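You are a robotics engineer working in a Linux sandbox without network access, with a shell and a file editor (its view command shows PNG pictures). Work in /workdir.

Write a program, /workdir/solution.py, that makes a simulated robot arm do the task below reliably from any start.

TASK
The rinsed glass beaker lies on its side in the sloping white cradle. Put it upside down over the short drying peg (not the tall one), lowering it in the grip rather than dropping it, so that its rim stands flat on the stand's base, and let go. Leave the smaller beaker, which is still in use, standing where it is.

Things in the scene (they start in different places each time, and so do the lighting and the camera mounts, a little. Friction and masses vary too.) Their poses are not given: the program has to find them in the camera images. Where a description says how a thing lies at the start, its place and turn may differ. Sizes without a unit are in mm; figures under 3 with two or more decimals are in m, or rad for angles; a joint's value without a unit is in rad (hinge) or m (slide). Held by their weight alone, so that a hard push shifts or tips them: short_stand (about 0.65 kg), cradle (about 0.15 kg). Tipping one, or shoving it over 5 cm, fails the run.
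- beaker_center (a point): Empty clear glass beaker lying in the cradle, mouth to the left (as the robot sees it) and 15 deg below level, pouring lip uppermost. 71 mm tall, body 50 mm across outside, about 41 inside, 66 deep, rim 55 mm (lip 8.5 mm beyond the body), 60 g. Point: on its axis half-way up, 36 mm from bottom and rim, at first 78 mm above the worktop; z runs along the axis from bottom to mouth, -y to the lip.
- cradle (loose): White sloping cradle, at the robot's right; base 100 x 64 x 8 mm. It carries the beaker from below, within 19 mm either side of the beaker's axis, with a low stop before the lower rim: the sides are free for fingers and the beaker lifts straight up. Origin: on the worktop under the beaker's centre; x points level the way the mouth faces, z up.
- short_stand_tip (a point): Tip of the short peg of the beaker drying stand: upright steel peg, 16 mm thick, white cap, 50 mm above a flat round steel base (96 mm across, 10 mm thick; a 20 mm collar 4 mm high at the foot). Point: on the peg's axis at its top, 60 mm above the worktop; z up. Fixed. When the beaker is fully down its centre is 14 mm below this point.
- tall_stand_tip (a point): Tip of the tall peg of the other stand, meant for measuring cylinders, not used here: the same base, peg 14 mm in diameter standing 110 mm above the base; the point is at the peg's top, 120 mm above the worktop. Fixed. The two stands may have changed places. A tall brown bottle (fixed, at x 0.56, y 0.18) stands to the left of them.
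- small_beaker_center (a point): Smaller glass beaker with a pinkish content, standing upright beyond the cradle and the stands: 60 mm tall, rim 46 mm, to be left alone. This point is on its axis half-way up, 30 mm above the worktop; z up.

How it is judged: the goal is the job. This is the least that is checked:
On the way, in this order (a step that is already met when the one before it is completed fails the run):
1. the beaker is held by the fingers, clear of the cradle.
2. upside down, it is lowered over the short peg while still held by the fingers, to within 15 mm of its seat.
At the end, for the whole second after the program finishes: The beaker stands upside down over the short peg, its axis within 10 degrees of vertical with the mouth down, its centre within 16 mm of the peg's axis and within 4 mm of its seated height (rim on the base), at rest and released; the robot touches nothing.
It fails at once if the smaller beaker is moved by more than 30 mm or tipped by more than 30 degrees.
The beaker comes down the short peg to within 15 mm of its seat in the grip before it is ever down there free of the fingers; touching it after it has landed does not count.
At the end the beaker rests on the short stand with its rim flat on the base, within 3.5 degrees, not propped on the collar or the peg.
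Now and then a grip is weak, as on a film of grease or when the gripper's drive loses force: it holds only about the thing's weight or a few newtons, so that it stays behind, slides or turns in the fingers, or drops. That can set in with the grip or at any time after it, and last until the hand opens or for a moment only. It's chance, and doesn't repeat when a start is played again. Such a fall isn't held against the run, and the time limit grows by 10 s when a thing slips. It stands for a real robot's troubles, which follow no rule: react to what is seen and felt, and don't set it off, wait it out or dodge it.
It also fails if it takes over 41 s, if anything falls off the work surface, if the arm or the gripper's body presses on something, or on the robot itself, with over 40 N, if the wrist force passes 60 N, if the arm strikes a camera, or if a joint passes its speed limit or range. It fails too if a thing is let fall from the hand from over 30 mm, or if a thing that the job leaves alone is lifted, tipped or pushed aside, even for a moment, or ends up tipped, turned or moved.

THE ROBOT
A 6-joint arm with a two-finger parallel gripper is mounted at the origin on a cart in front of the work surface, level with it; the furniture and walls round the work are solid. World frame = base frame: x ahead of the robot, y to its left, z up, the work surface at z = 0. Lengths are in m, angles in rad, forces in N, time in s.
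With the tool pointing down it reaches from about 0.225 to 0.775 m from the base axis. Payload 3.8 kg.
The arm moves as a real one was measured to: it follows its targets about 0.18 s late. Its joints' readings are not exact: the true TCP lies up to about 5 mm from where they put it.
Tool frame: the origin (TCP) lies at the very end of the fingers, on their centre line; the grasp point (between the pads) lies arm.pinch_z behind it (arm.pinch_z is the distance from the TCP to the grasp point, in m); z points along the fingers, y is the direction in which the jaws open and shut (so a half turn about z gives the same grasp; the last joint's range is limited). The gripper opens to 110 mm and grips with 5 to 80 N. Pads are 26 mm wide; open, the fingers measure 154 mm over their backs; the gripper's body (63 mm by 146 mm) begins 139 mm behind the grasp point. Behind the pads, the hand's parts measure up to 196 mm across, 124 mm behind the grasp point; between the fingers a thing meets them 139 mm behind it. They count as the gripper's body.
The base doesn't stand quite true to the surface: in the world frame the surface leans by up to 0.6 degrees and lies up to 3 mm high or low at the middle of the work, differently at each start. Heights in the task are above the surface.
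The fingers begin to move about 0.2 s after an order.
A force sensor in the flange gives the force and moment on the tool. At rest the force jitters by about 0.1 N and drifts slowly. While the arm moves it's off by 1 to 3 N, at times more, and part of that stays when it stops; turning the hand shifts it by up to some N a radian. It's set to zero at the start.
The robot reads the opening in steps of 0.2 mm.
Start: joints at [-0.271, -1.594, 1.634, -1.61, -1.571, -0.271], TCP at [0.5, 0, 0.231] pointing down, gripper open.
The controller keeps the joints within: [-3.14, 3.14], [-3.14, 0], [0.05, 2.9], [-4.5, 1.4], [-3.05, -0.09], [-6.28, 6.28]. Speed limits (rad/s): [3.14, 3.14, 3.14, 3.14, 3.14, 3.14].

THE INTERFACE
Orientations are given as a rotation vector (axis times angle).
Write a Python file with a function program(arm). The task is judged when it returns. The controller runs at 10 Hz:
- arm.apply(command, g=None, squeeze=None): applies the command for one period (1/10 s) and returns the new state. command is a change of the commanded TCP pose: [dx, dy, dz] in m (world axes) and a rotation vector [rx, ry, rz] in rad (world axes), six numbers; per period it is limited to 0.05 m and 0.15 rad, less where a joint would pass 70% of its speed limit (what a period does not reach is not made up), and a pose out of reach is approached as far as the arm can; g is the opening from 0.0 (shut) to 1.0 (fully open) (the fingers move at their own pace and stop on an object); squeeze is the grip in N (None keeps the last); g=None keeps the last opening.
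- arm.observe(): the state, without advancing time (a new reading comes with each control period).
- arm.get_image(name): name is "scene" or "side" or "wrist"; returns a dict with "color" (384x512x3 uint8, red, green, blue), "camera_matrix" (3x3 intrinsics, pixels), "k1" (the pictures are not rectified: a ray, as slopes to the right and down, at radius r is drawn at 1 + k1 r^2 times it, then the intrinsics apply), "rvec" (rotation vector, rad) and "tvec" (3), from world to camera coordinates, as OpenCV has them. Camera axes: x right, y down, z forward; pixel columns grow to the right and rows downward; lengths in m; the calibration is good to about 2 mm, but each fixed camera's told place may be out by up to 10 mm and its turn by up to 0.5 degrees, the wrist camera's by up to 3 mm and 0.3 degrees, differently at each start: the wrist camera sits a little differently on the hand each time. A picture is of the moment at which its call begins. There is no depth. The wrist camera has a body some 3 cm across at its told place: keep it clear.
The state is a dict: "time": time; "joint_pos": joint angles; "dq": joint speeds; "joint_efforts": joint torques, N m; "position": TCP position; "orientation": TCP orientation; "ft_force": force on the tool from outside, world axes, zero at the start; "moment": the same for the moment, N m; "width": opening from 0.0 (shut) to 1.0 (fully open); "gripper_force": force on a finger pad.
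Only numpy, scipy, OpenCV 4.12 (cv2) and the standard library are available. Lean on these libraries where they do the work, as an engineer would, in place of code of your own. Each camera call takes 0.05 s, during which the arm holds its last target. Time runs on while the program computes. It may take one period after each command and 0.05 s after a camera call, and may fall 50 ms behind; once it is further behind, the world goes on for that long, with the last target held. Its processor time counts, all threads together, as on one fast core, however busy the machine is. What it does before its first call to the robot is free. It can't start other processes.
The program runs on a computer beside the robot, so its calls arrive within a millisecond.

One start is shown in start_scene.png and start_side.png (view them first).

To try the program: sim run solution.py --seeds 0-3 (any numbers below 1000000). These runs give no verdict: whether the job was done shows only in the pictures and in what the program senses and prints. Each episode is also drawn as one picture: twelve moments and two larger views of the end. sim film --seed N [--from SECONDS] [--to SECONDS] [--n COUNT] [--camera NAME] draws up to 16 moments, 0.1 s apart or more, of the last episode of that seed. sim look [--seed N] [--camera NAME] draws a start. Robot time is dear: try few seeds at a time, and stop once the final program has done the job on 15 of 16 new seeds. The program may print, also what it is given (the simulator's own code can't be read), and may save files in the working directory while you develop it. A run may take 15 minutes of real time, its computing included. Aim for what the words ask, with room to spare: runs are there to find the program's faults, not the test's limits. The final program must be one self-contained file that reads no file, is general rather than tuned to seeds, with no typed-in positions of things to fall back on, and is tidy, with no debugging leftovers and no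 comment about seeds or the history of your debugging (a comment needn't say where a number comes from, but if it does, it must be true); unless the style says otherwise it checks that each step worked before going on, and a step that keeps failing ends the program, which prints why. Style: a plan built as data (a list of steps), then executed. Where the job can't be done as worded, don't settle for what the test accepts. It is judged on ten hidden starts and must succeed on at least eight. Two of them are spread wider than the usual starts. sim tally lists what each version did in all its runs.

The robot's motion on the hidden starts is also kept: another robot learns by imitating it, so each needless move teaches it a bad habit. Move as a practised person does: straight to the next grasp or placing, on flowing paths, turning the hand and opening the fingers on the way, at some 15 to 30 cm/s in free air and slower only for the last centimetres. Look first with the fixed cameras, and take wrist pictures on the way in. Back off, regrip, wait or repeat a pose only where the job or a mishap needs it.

View /workdir/start_scene.png

View /workdir/start_side.png

```bash
cd /workdir; ls -la; sim --help; nproc; python3 -c "import cv2,scipy,numpy;print(cv2.__version__,scipy.__version__,numpy.__version__)"; pip list 2>/dev/null
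```

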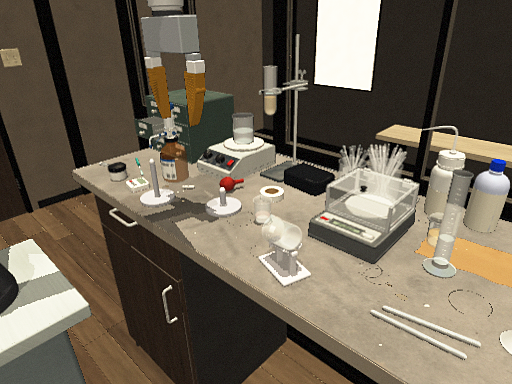

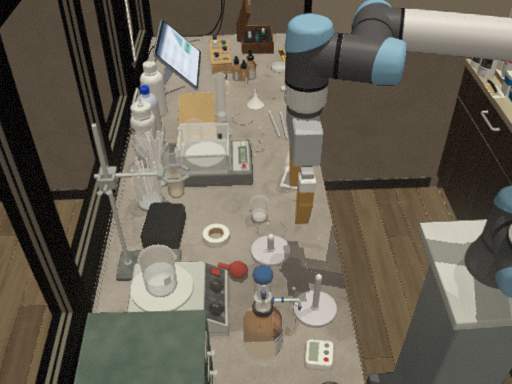

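```text
total 704
drwxr-xr-x  3 agent agent   4096 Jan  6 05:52 .
drwxr-xr-x 23 root  root    4096 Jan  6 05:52 ..
drwxr-xr-x  2 agent agent   4096 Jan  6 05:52 pics
-rw-r--r--  1 agent agent 362568 Jan  1  1970 start_scene.png
-rw-r--r--  1 agent agent 343432 Jan  1  1970 start_side.png
usage: sim [-h] {run,look,film,tally} ...

positional arguments:
  {run,look,film,tally}

options:
  -h, --help            show this help message and exit
4
4.12.0 1.16.1 2.3.5
```

```bash
cd /workdir; ls pics; for c in run look film tally; do sim $c --help; done; sim tally
```

```text
usage: sim run [-h] [--seeds SEEDS] [--film] program

positional arguments:
  program

options:
  -h, --help     show this help message and exit
  --seeds SEEDS
  --film
usage: sim look [-h] [--seed SEED] [--camera CAMERA]

options:
  -h, --help       show this help message and exit
  --seed SEED
  --camera CAMERA
usage: sim film [-h] [--seed SEED] [--from START] [--to STOP] [--n N]
                [--camera CAMERA]

options:
  -h, --help       show this help message and exit
  --seed SEED
  --from START
  --to STOP
  --n N
  --camera CAMERA
usage: sim tally [-h] [program]

positional arguments:
  program

options:
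  -h, --help  show this help message and exit
no runs yet
```

```bash
cd /workdir; mkdir -p d; cat > cap.py <<'E'
import numpy as np, pickle, cv2, os, glob
def program(arm):
    s=arm.observe(); print(s, arm.pinch_z, [a for a in dir(arm) if a[0]!='_'])
    out={'s':s}
    for n in ['scene','side','wrist']:
        im=arm.get_image(n); out[n]=im
        R=cv2.Rodrigues(np.array(im['rvec']))[0]
        print(n,im['camera_matrix'],im['k1'],-R.T@im['tvec'],R)
    k=len(glob.glob('/workdir/d/start*.pkl'))
    pickle.dump(out,open(f'/workdir/d/start{k}.pkl','wb'))
E
sim run cap.py --seeds 0; ls d pics; sim look --seed 1; sim look --seed 1 --camera wrist
```

```text
seed 0: ran (1.45 s)
  peaks (forces smoothed over 0.04 s; joint_speed as a share of its limit): {'wrist_N': 0.03, 'joint_speed': 0.0}
  printed:
    {'time': 0.0, 'joint_pos': array([-0.271296, -1.594296,  1.6338  , -1.610304, -1.5708  , -0.271308]), 'dq': array([ 0.00082427, -0.0006044 , -0.00218837, -0.00042603, -0.00189976,
            0.00012299]), 'joint_efforts': array([-1.49628441e-01, -2.33787114e+01, -2.45644862e+01, -2.81355340e+00,
           -1.62581449e-02,  1.58584398e-03]), 'position': array([4.99999206e-01, 9.16462658e-06, 2.31101482e-01]), 'orientation': array([-1.88495300e-05,  3.14159010e+00, -7.10504721e-06]), 'ft_force': array([0., 0., 0.]), 'moment': array([-3.65708256e-05, -5.14563200e-04,  3.11264631e-04]), 'gripper_force': 0.0, 'width': 0.9995294117647059} 0.0189 ['IKError', 'apply', 'get_image', 'observe', 'pinch_z']
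    scene [[354.65491624   0.         257.33904813]
     [  0.         354.65491624 190.04751782]
     [  0.           0.           1.        ]] -0.023295519557257185 [ 0.01788664 -0.74884005  0.42582733] [[ 0.71715074 -0.69592469 -0.03719745]
     [-0.29566211 -0.25547903 -0.92049681]
     [ 0.63109329  0.67113285 -0.38897553]]
    side [[539.42916301   0.         259.69865328]
     [  0.         539.42916301 197.8181392 ]
     [  0.           0.           1.        ]] -0.13920712620036832 [0.60994471 0.80816156 0.97530734] [[-0.99777195  0.06647416 -0.00568607]
     [ 0.04830292  0.66096717 -0.74885862]
     [-0.04602144 -0.74746477 -0.6627054 ]]
    wrist [[380.38047884   0.         251.75462697]
     [  0.         380.38047884 188.12605947]
     [  0.           0.           1.        ]] -0.016448692609415824 [ 0.57626203 -0.00174995  0.45195974] [[ 1.02354001e-03 -9.99999425e-01 -3.18417718e-04]
     [-9.73258816e-01 -1.06931330e-03  2.29708803e-01]
     [-2.29709012e-01  7.47867016e-05 -9.73259351e-01]]
1 run
d:
start0.pkl

pics:
picture: /workdir/pics/look_1.png
picture: /workdir/pics/look_2.png
```

```bash
cd /workdir; sed -i 's/^    s=arm.observe(); print.*/    s=arm.observe()/; /print(n,im/d' cap.py; sim run cap.py --seeds 1-7; python3 -c "
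import pickle,cv2,numpy as np
for n in ['scene','side','wrist']:
    ims=[pickle.load(open(f'd/start{k}.pkl','rb'))[n]['color'][:,:,::-1] for k in range(8)]
    cv2.imwrite(f'd/{n}.png',np.vstack([np.hstack(ims[:3]),np.hstack(ims[3:6]),np.hstack(ims[6:]+[ims[0]*0])]))
"
```

View /workdir/d/scene.png

View /workdir/d/side.png

View /workdir/d/wrist.png

```text
seed 1: ran (1.45 s)
  peaks (forces smoothed over 0.04 s; joint_speed as a share of its limit): {'wrist_N': 0.03, 'joint_speed': 0.0}
seed 2: ran (1.45 s)
  peaks (forces smoothed over 0.04 s; joint_speed as a share of its limit): {'wrist_N': 0.02, 'joint_speed': 0.0}
seed 3: ran (1.45 s)
  peaks (forces smoothed over 0.04 s; joint_speed as a share of its limit): {'wrist_N': 0.02, 'joint_speed': 0.0}
seed 4: ran (1.45 s)
  peaks (forces smoothed over 0.04 s; joint_speed as a share of its limit): {'wrist_N': 0.02, 'joint_speed': 0.0}
seed 5: ran (1.45 s)
  peaks (forces smoothed over 0.04 s; joint_speed as a share of its limit): {'wrist_N': 0.02, 'joint_speed': 0.0}
seed 6: ran (1.45 s)
  peaks (forces smoothed over 0.04 s; joint_speed as a share of its limit): {'wrist_N': 0.03, 'joint_speed': 0.0}
seed 7: ran (1.45 s)
  peaks (forces smoothed over 0.04 s; joint_speed as a share of its limit): {'wrist_N': 0.02, 'joint_speed': 0.0}
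7 run
```

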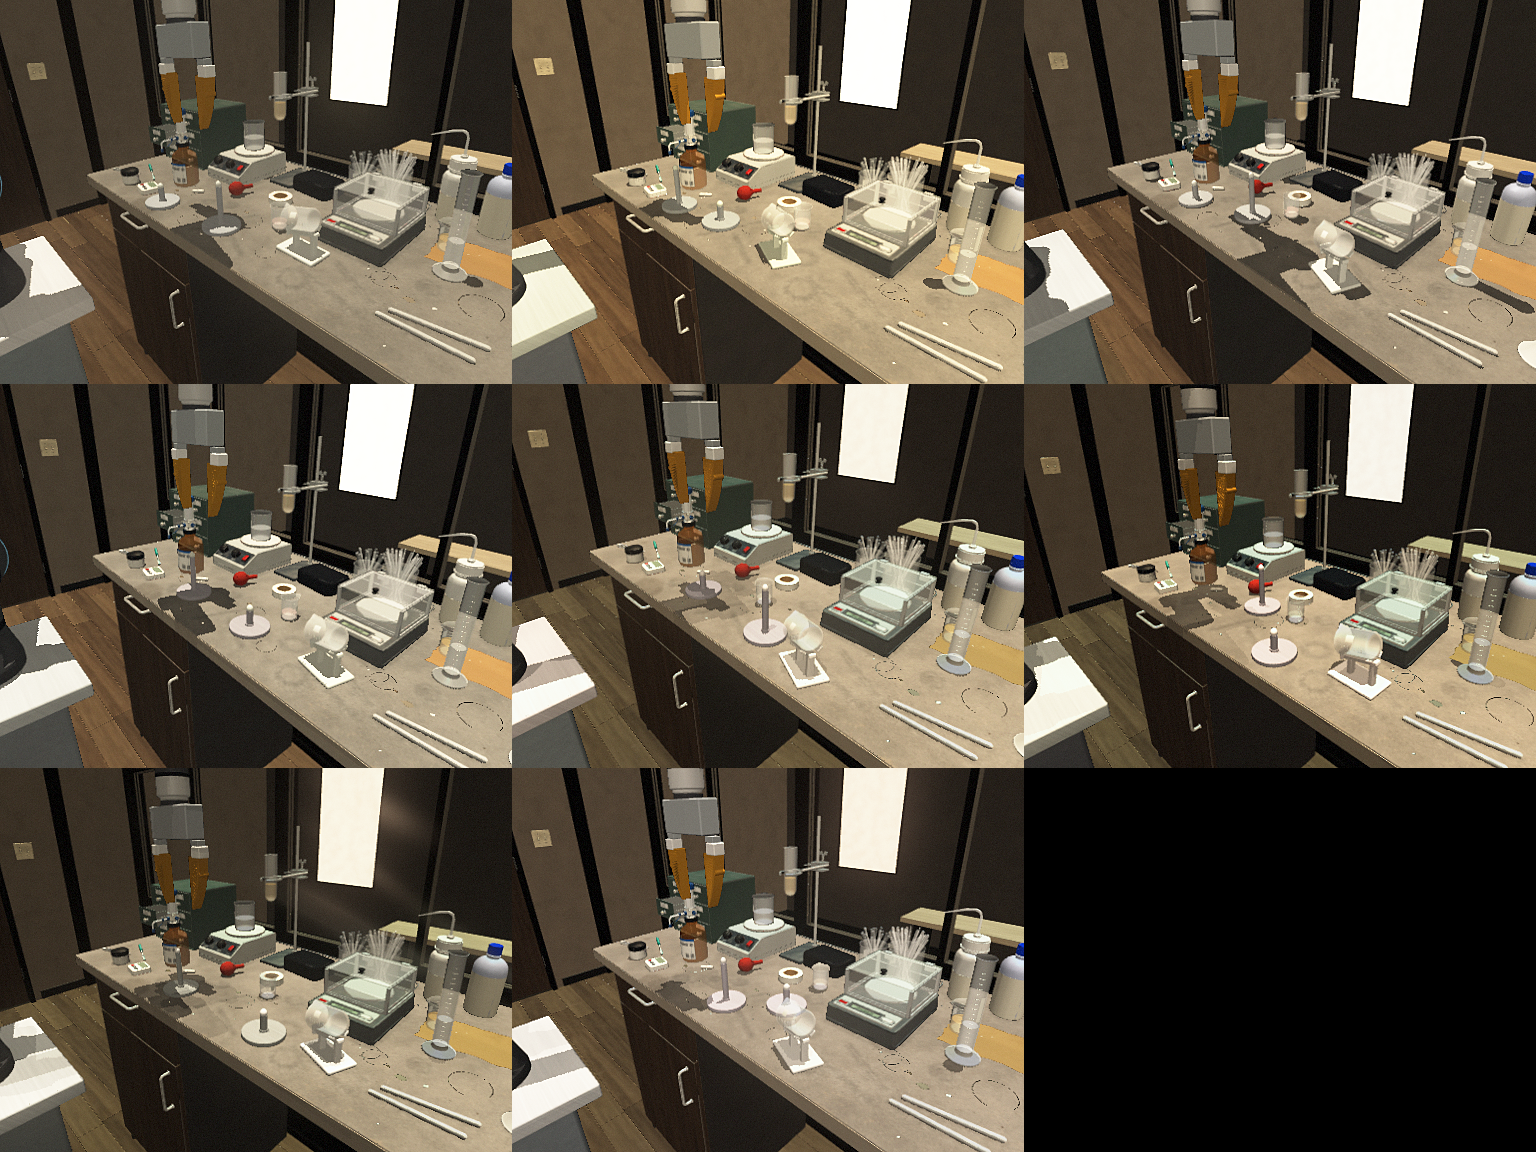

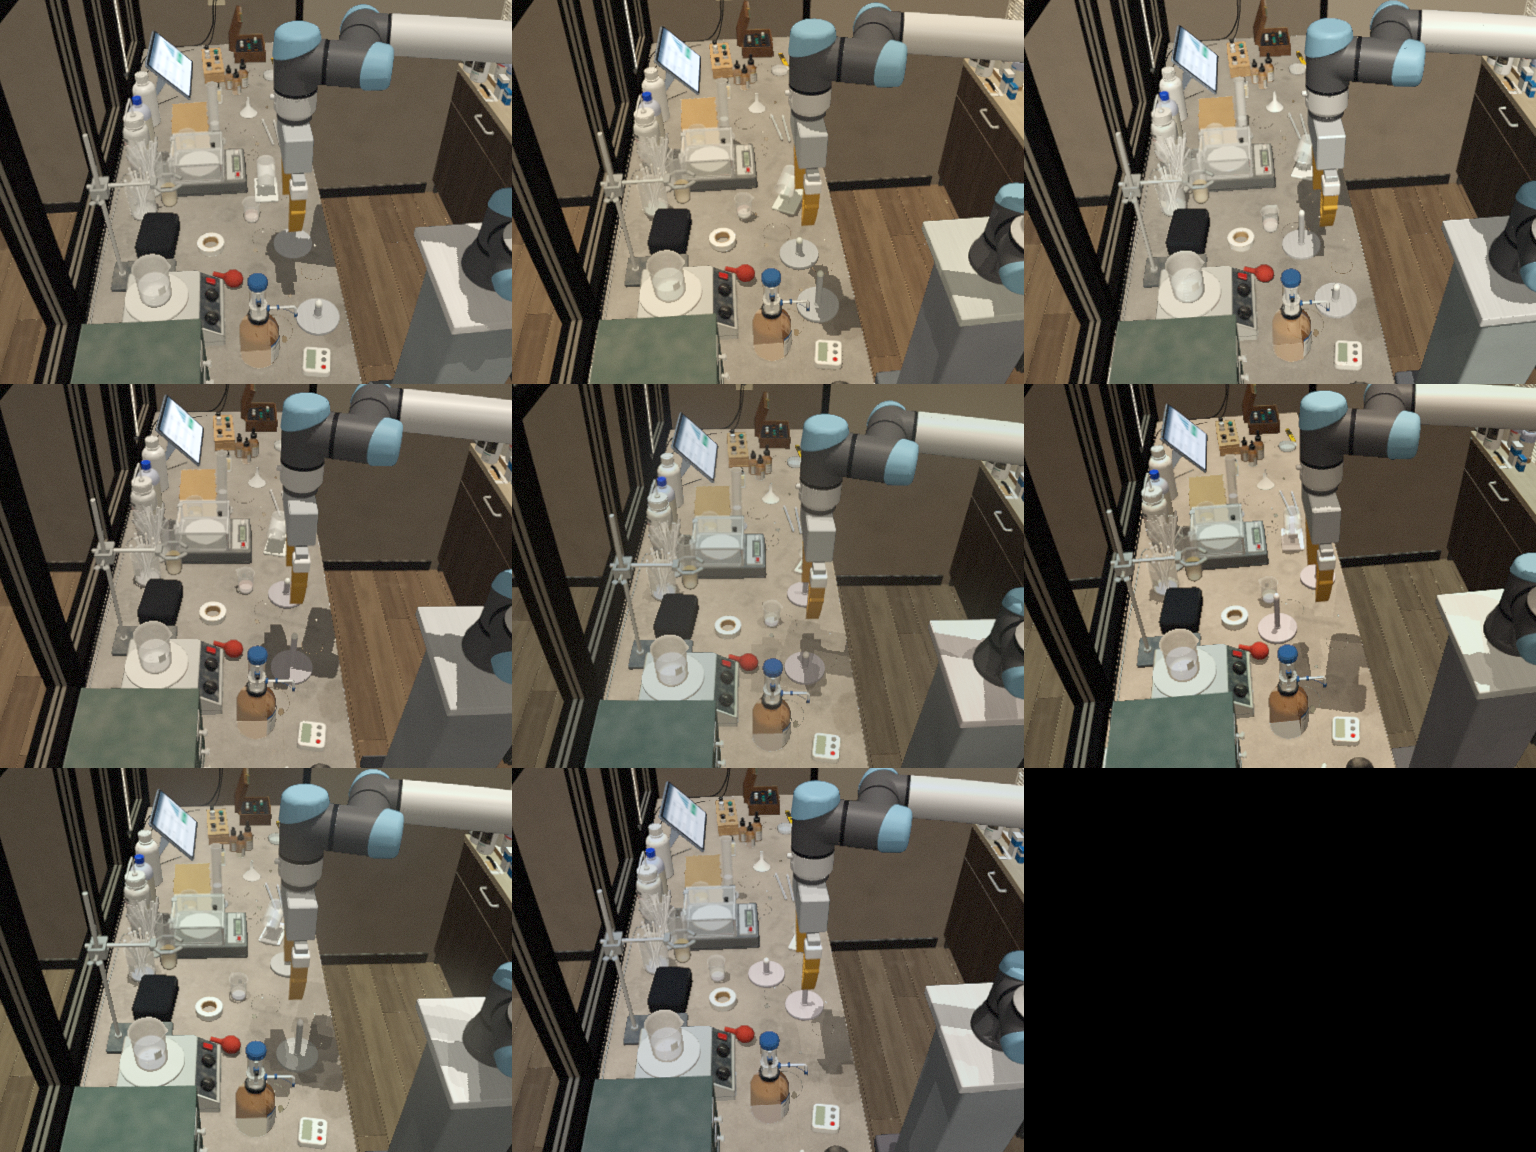

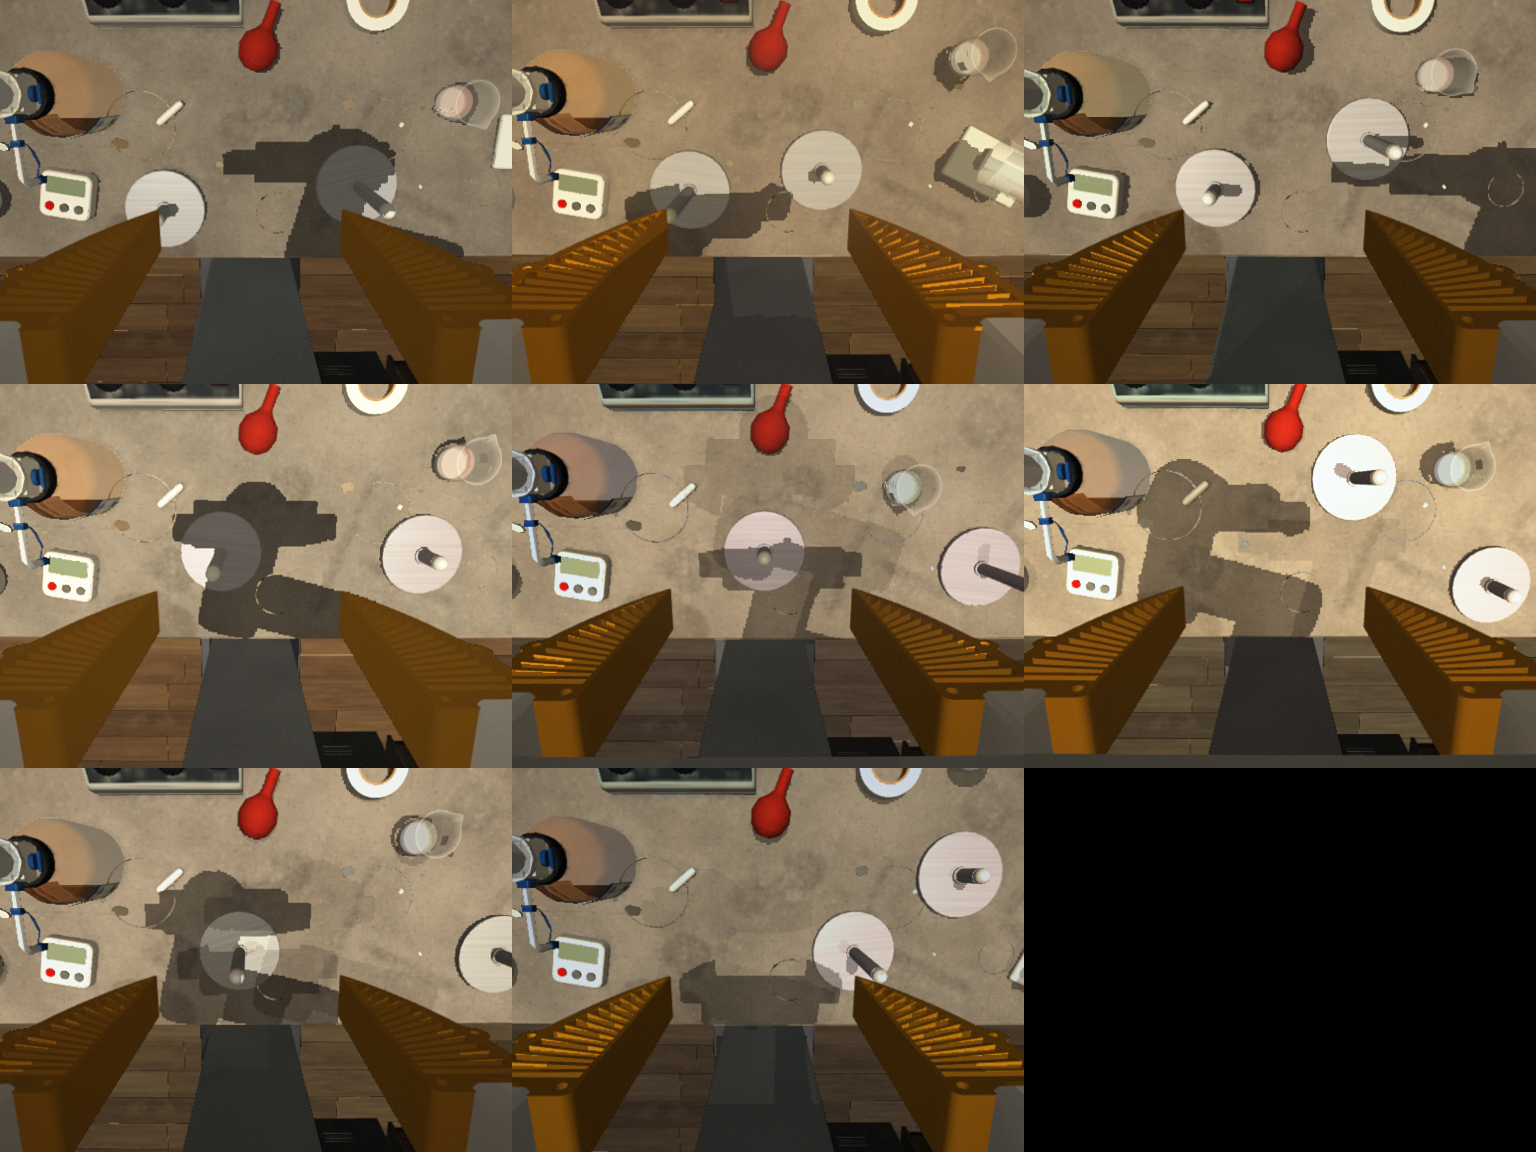

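```bash
cd /workdir; cat > cap2.py <<'E'
import numpy as np, pickle, cv2, glob
from scipy.spatial.transform import Rotation as Ro, Slerp
def program(arm):
    s=arm.observe()
    p=s['position'].copy(); R=Ro.from_rotvec(s['orientation']); R0=R
    log=[]
    def snap(names=('wrist',)):
        for n in names: log.append((n,arm.observe(),arm.get_image(n)))
    def go(p1,R1,n):
        nonlocal p,R
        p0=p.copy(); sl=Slerp([0,1],Ro.concatenate([R,R1]))
        for i in range(1,n+1):
            u=i/n; u=u*u*(3-2*u)
            q=p0+(np.array(p1)-p0)*u; Q=sl(u)
            st=arm.apply(np.r_[q-p,(Q*R.inv()).as_rotvec()]); p,R=q,Q
            log.append(('cmd',st,(p,R.as_rotvec())))
            if i%5==0: snap()
        for i in range(4): log.append(('cmd',arm.apply(np.zeros(6)),(p,R.as_rotvec())))
        snap(('wrist','scene','side'))
    snap(('wrist','scene','side'))
    Z=lambda a:Ro.from_euler('z',a,degrees=True); X=lambda a:Ro.from_euler('x',a,degrees=True); Y=lambda a:Ro.from_euler('y',a,degrees=True)
    go([0.5,-0.35,0.18],X(45)*Z(90)*R0,25)
    go([0.5,-0.25,0.15],Z(90)*R0,15)
    go([0.5,-0.20,0.15],X(-30)*Z(90)*R0,15)
    go([0.42,-0.27,0.15],Y(-45)*R0,20)
    k=len(glob.glob('/workdir/d/tour*.pkl'))
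    pickle.dump(log,open(f'/workdir/d/tour{k}.pkl','wb'))
E
sim run cap2.py --seeds 3; python3 -c "
import pickle,cv2,numpy as np
L=pickle.load(open('d/tour0.pkl','rb'))
ims=[x[2]['color'][:,:,::-1] for x in L if x[0]=='wrist']
print(len(ims))
cv2.imwrite('d/a.png',np.vstack([np.hstack(ims[i:i+4]) for i in range(0,20,4)]))
for x in L[:45]:
  if x[0]=='cmd': print(round(x[1]['time'],2),x[1]['position'].round(4),x[2][0].round(4),x[1]['ft_force'].round(2),x[1]['joint_pos'].round(2))
  elif x[0]=='wrist':
    from scipy.spatial.transform import Rotation as Ro
    R=Ro.from_rotvec(x[2]['rvec']); c=-R.inv().apply(x[2]['tvec']); T=Ro.from_rotvec(x[1]['orientation']); print('   cam',x[1]['time'],T.inv().apply(c-x[1]['position']).round(4))
"
```

View /workdir/d/a.png

```text
seed 3: ran (11.9 s)
  peaks (forces smoothed over 0.04 s; joint_speed as a share of its limit): {'wrist_N': 1.68, 'joint_speed': 0.48}
seed 3 drawn, picture: /workdir/pics/film_9_3.png
1 run
20
   cam 0.0 [-0.0763 -0.0018 -0.2209]
0.25 [ 5.000e-01 -1.000e-04  2.311e-01] [ 0.5    -0.0016  0.2309] [-0.2   0.38 -0.11] [-0.27 -1.59  1.63 -1.61 -1.57 -0.27]
0.35 [ 0.5    -0.0011  0.2309] [ 0.5    -0.0064  0.2302] [ 0.21  0.31 -0.4 ] [-0.28 -1.6   1.64 -1.61 -1.57 -0.28]
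0.45 [ 0.5    -0.0041  0.2304] [ 0.5    -0.0139  0.2291] [-0.34  0.54 -0.64] [-0.29 -1.6   1.64 -1.62 -1.56 -0.3 ]
0.55 [ 0.5001 -0.0098  0.2296] [ 0.5    -0.024   0.2276] [0.49 0.83 0.34] [-0.31 -1.61  1.65 -1.63 -1.55 -0.35]
0.65 [ 0.5001 -0.0181  0.2284] [ 0.5    -0.0364  0.2258] [ 0.09  0.74 -0.07] [-0.34 -1.62  1.67 -1.64 -1.53 -0.41]
   cam 0.65 [-0.0763 -0.0018 -0.2209]
0.8 [ 0.5    -0.0322  0.2263] [ 0.5    -0.0508  0.2237] [-0.15  1.1  -1.  ] [-0.39 -1.63  1.69 -1.65 -1.49 -0.52]
0.9 [ 0.5001 -0.0429  0.2247] [ 0.5    -0.0669  0.2213] [ 0.12  1.88 -0.88] [-0.43 -1.64  1.7  -1.66 -1.47 -0.61]
1.0 [ 0.5001 -0.0568  0.2226] [ 0.5    -0.0846  0.2188] [-0.39  0.97 -0.54] [-0.48 -1.64  1.71 -1.67 -1.43 -0.72]
1.1 [ 0.5001 -0.0729  0.2202] [ 0.5    -0.1034  0.216 ] [ 0.09  0.88 -0.45] [-0.54 -1.64  1.72 -1.67 -1.39 -0.85]
1.2 [ 0.5001 -0.0906  0.2175] [ 0.5    -0.1232  0.2131] [-0.8   0.26 -0.64] [-0.6  -1.63  1.72 -1.66 -1.35 -0.99]
   cam 1.2 [-0.0763 -0.0018 -0.2209]
1.35 [ 0.5001 -0.1156  0.2138] [ 0.5    -0.1436  0.2101] [-0.94  0.19  1.01] [-0.69 -1.6   1.71 -1.63 -1.29 -1.19]
1.45 [ 0.5002 -0.1316  0.2117] [ 0.5    -0.1645  0.2071] [0.31 0.54 0.41] [-0.74 -1.58  1.69 -1.6  -1.26 -1.32]
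1.55 [ 0.5003 -0.1505  0.2089] [ 0.5    -0.1855  0.204 ] [-0.49 -0.66 -0.27] [-0.79 -1.54  1.66 -1.56 -1.23 -1.46]
1.65 [ 0.5004 -0.1708  0.2061] [ 0.5    -0.2063  0.201 ] [-1.86  0.42  0.39] [-0.84 -1.5   1.62 -1.52 -1.2  -1.61]
1.75 [ 0.5004 -0.1916  0.2032] [ 0.5    -0.2268  0.198 ] [-0.4  -0.57  0.95] [-0.88 -1.44  1.57 -1.46 -1.18 -1.76]
   cam 1.75 [-0.0763 -0.0018 -0.2209]
1.9 [ 0.5003 -0.2188  0.1991] [ 0.5    -0.2466  0.1951] [-1.24 -0.26 -1.02] [-0.93 -1.36  1.49 -1.38 -1.16 -1.95]
2.0 [ 0.5003 -0.2349  0.1971] [ 0.5    -0.2654  0.1923] [-1.62  0.68  0.92] [-0.96 -1.3   1.43 -1.32 -1.15 -2.06]
2.1 [ 0.5004 -0.2529  0.1947] [ 0.5    -0.283   0.1898] [-2.48 -0.3   0.27] [-0.98 -1.24  1.35 -1.25 -1.15 -2.18]
2.2 [ 0.5005 -0.2709  0.1921] [ 0.5    -0.2992  0.1874] [-1.5   0.47 -0.25] [-1.   -1.17  1.27 -1.18 -1.15 -2.29]
2.3 [ 0.5005 -0.2879  0.1896] [ 0.5    -0.3136  0.1853] [-0.31 -0.73 -0.12] [-1.01 -1.1   1.18 -1.12 -1.16 -2.39]
   cam 2.3 [-0.0763 -0.0018 -0.2209]
2.45 [ 0.5003 -0.308   0.1863] [ 0.5    -0.326   0.1835] [-1.68 -0.46 -0.08] [-1.02 -1.01  1.07 -1.03 -1.17 -2.51]
2.55 [ 0.5003 -0.3186  0.1849] [ 0.5    -0.3361  0.182 ] [-2.04 -0.52  0.48] [-1.03 -0.96  1.   -0.98 -1.18 -2.57]
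2.65 [ 0.5003 -0.3291  0.1834] [ 0.5    -0.3436  0.1809] [-0.85 -0.26 -1.16] [-1.04 -0.91  0.92 -0.93 -1.19 -2.63]
2.75 [ 0.5002 -0.3379  0.1819] [ 0.5    -0.3484  0.1802] [-0.99 -0.73 -0.21] [-1.04 -0.87  0.86 -0.88 -1.19 -2.68]
2.85 [ 0.5002 -0.3442  0.1808] [ 0.5  -0.35  0.18] [-0.64 -0.84  0.14] [-1.04 -0.83  0.81 -0.85 -1.2  -2.72]
   cam 2.85 [-0.0763 -0.0018 -0.2209]
3.0 [ 0.5001 -0.3487  0.18  ] [ 0.5  -0.35  0.18] [-1.57 -0.69 -0.44] [-1.04 -0.81  0.77 -0.82 -1.2  -2.74]
3.1 [ 0.5    -0.3496  0.1799] [ 0.5  -0.35  0.18] [-1.54 -0.59 -0.19] [-1.04 -0.8   0.76 -0.81 -1.21 -2.75]
3.2 [ 0.5    -0.3499  0.18  ] [ 0.5  -0.35  0.18] [-1.13 -0.29 -0.06] [-1.04 -0.8   0.76 -0.81 -1.21 -2.75]
3.3 [ 0.5  -0.35  0.18] [ 0.5  -0.35  0.18] [-1.21 -0.54 -0.1 ] [-1.04 -0.8   0.76 -0.81 -1.21 -2.75]
   cam 3.3 [-0.0763 -0.0018 -0.2209]
3.55 [ 0.5    -0.3499  0.1799] [ 0.5    -0.3487  0.1796] [-1.56 -0.5   0.16] [-1.04 -0.8   0.76 -0.81 -1.21 -2.75]
3.65 [ 0.5    -0.3493  0.1795] [ 0.5    -0.3451  0.1785] [-1.59 -1.4  -0.11] [-1.04 -0.81  0.77 -0.82 -1.21 -2.75]
3.75 [ 0.5    -0.347   0.1787] [ 0.5    -0.3396  0.1769] [-1.6  -0.55 -0.06] [-1.04 -0.83  0.8  -0.85 -1.21 -2.74]
3.85 [ 0.5    -0.3429  0.1775] [ 0.5    -0.3325  0.1747] [-2.07 -1.5  -0.31] [-1.03 -0.87  0.85 -0.9  -1.22 -2.72]
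3.95 [ 0.5001 -0.337   0.1758] [ 0.5    -0.3241  0.1722] [-1.24 -0.78  0.11] [-1.01 -0.92  0.92 -0.98 -1.23 -2.69]
```

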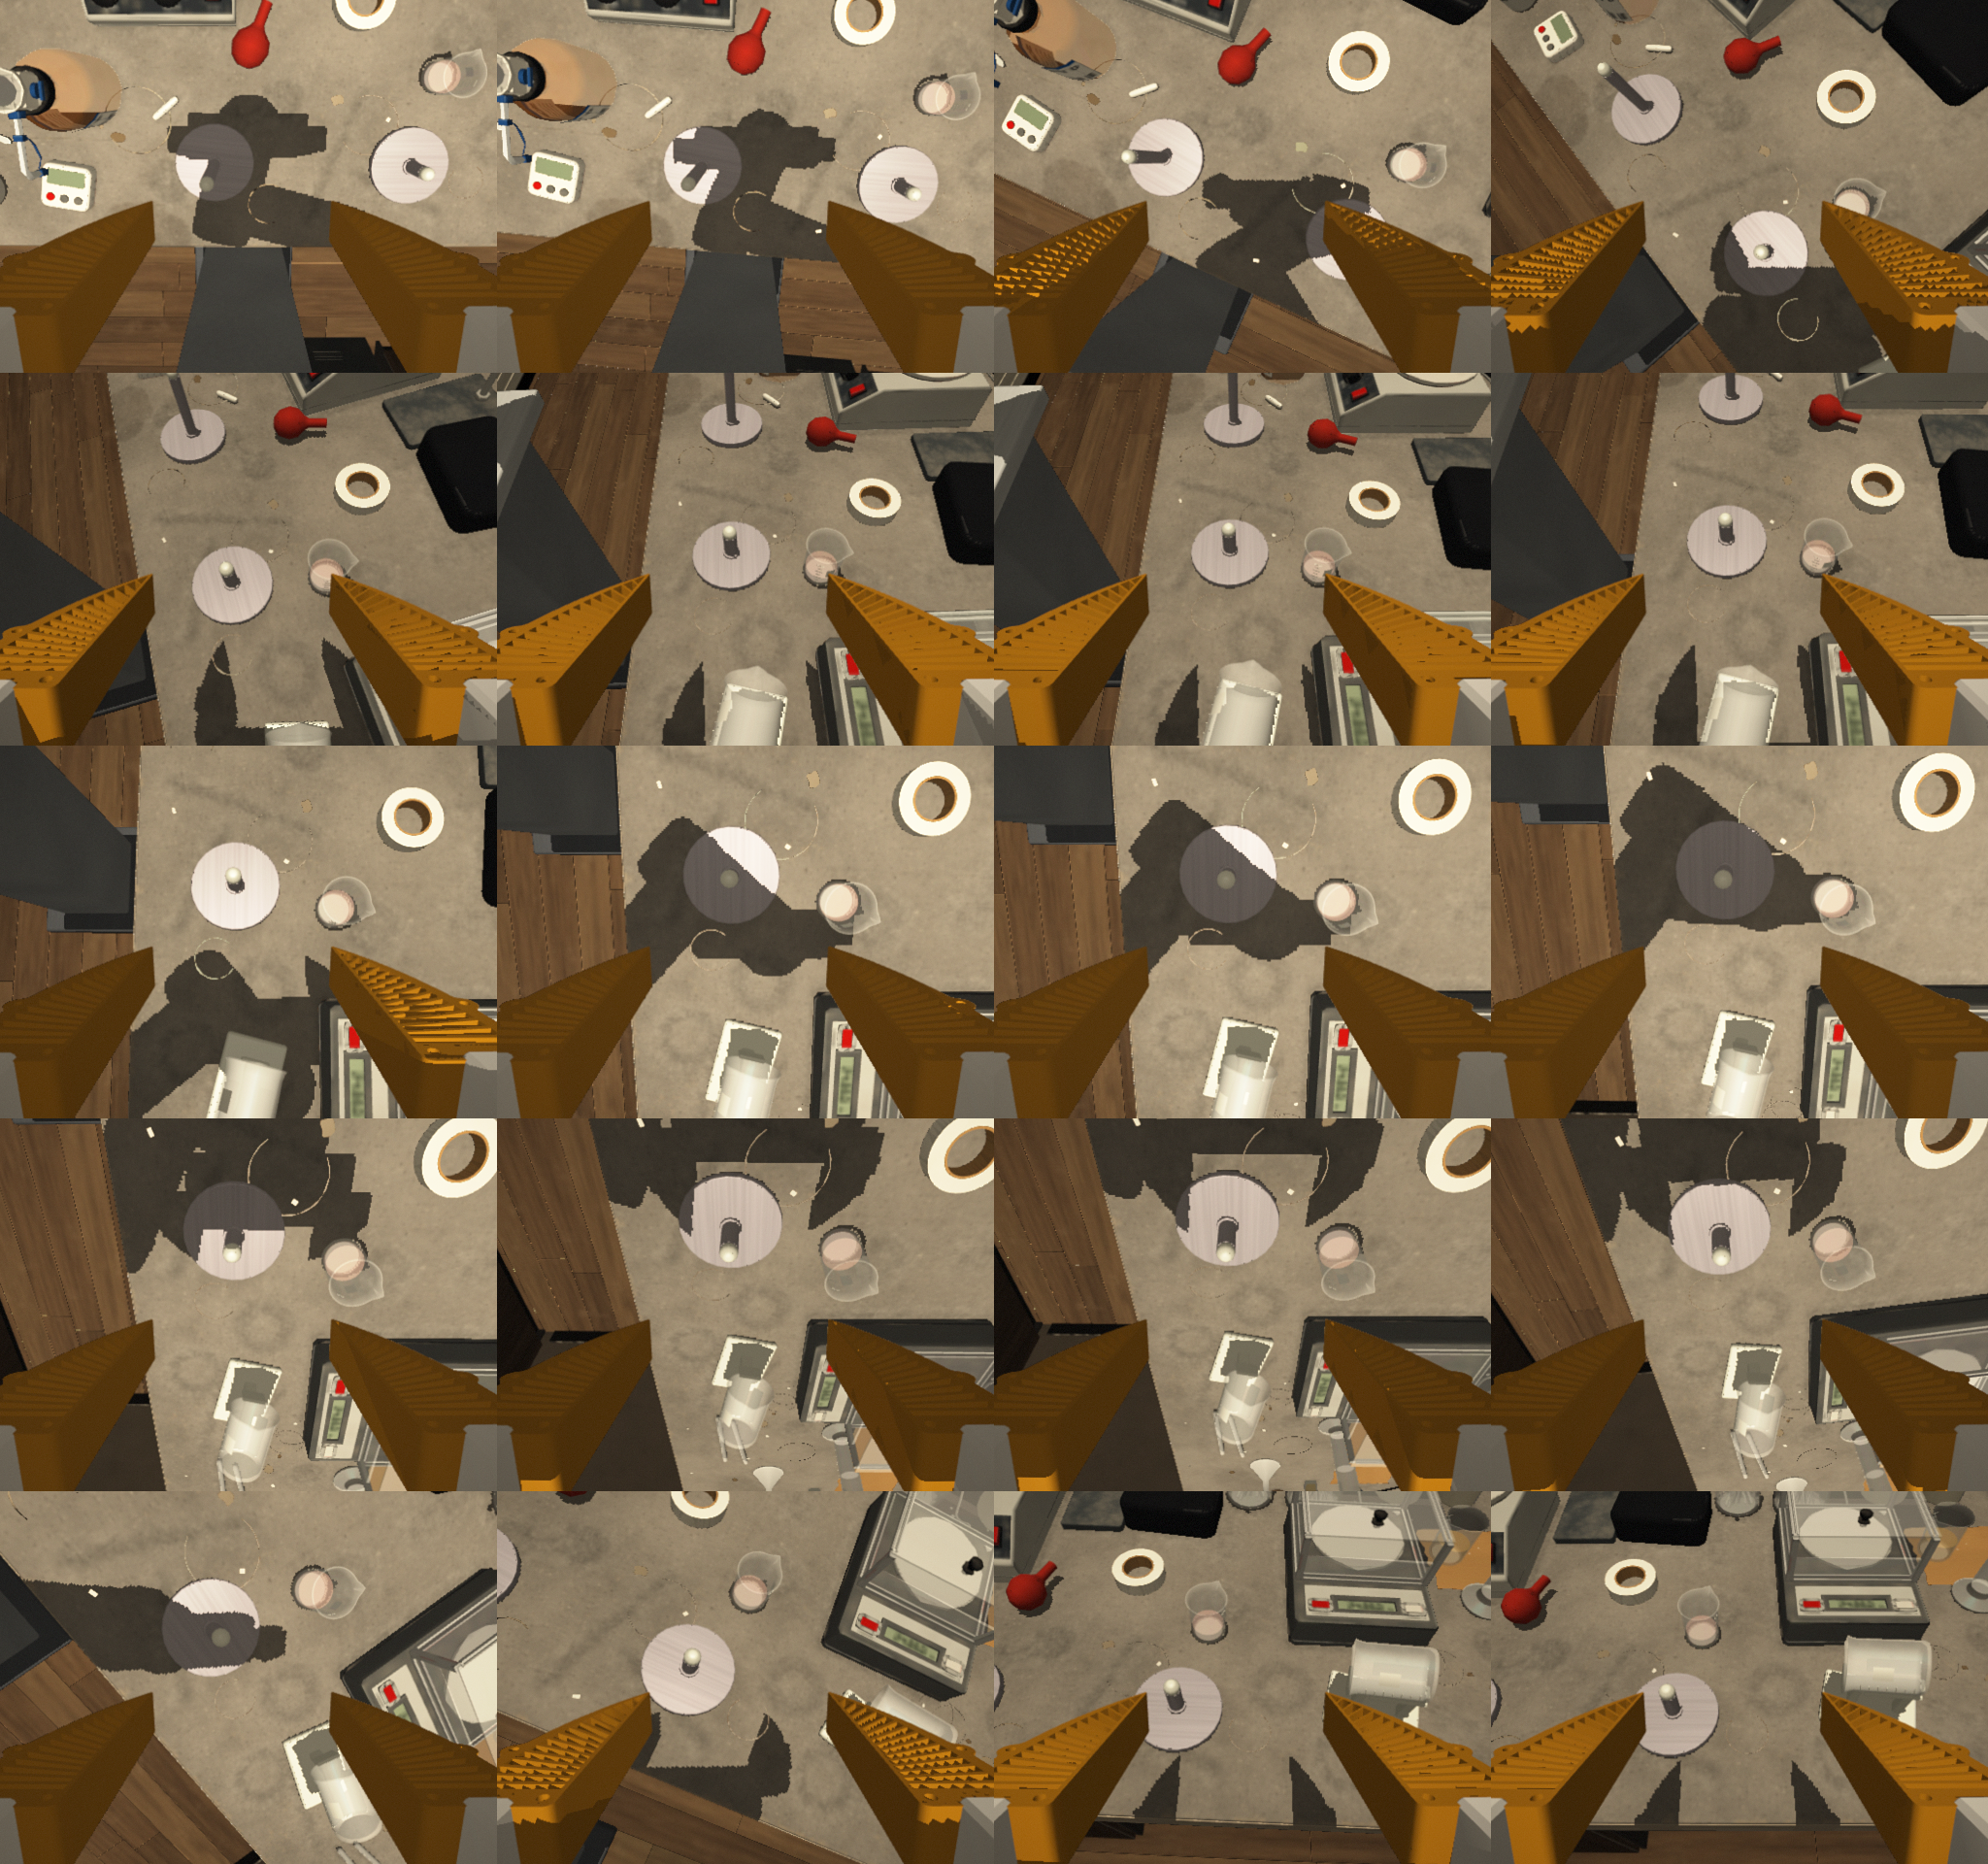

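```bash
cd /workdir; cat > u.py <<'E'
import pickle,cv2,numpy as np
def proj(im,P):
    return cv2.projectPoints(np.array(P,float).reshape(-1,3),np.array(im['rvec']),np.array(im['tvec']),im['camera_matrix'],np.array([im['k1'],0,0,0]))[0].reshape(-1,2)
def crop(im,P,h=50,S=400):
    u,v=proj(im,P)[0]; k=S/(2*h)
    return cv2.warpAffine(im['color'][:,:,::-1].copy(),np.array([[k,0,S/2-k*u],[0,k,S/2-k*v]]),(S,S),flags=cv2.INTER_CUBIC)
def grid(ims,n):
    ims=list(ims)
    while len(ims)%n: ims.append(ims[0]*0)
    return np.vstack([np.hstack(ims[i:i+n]) for i in range(0,len(ims),n)])
E
python3 -c "
from u import *
L=pickle.load(open('d/tour0.pkl','rb'))
W=[x[2] for x in L if x[0]=='wrist']
S=[x[2] for x in L if x[0]=='scene']
D=[x[2] for x in L if x[0]=='side']
P=[0.51,-0.29,0.05]
o=[crop(W[i],P,80) for i in (6,9,13,16,19)]+[crop(S[0],P),crop(D[0],P),crop(D[1],P)]
o+=[crop(pickle.load(open(f'd/start{k}.pkl','rb'))['scene'],P,55) for k in range(8)]
cv2.imwrite('d/a.png',grid(o,4))
"
```

View /workdir/d/a.png

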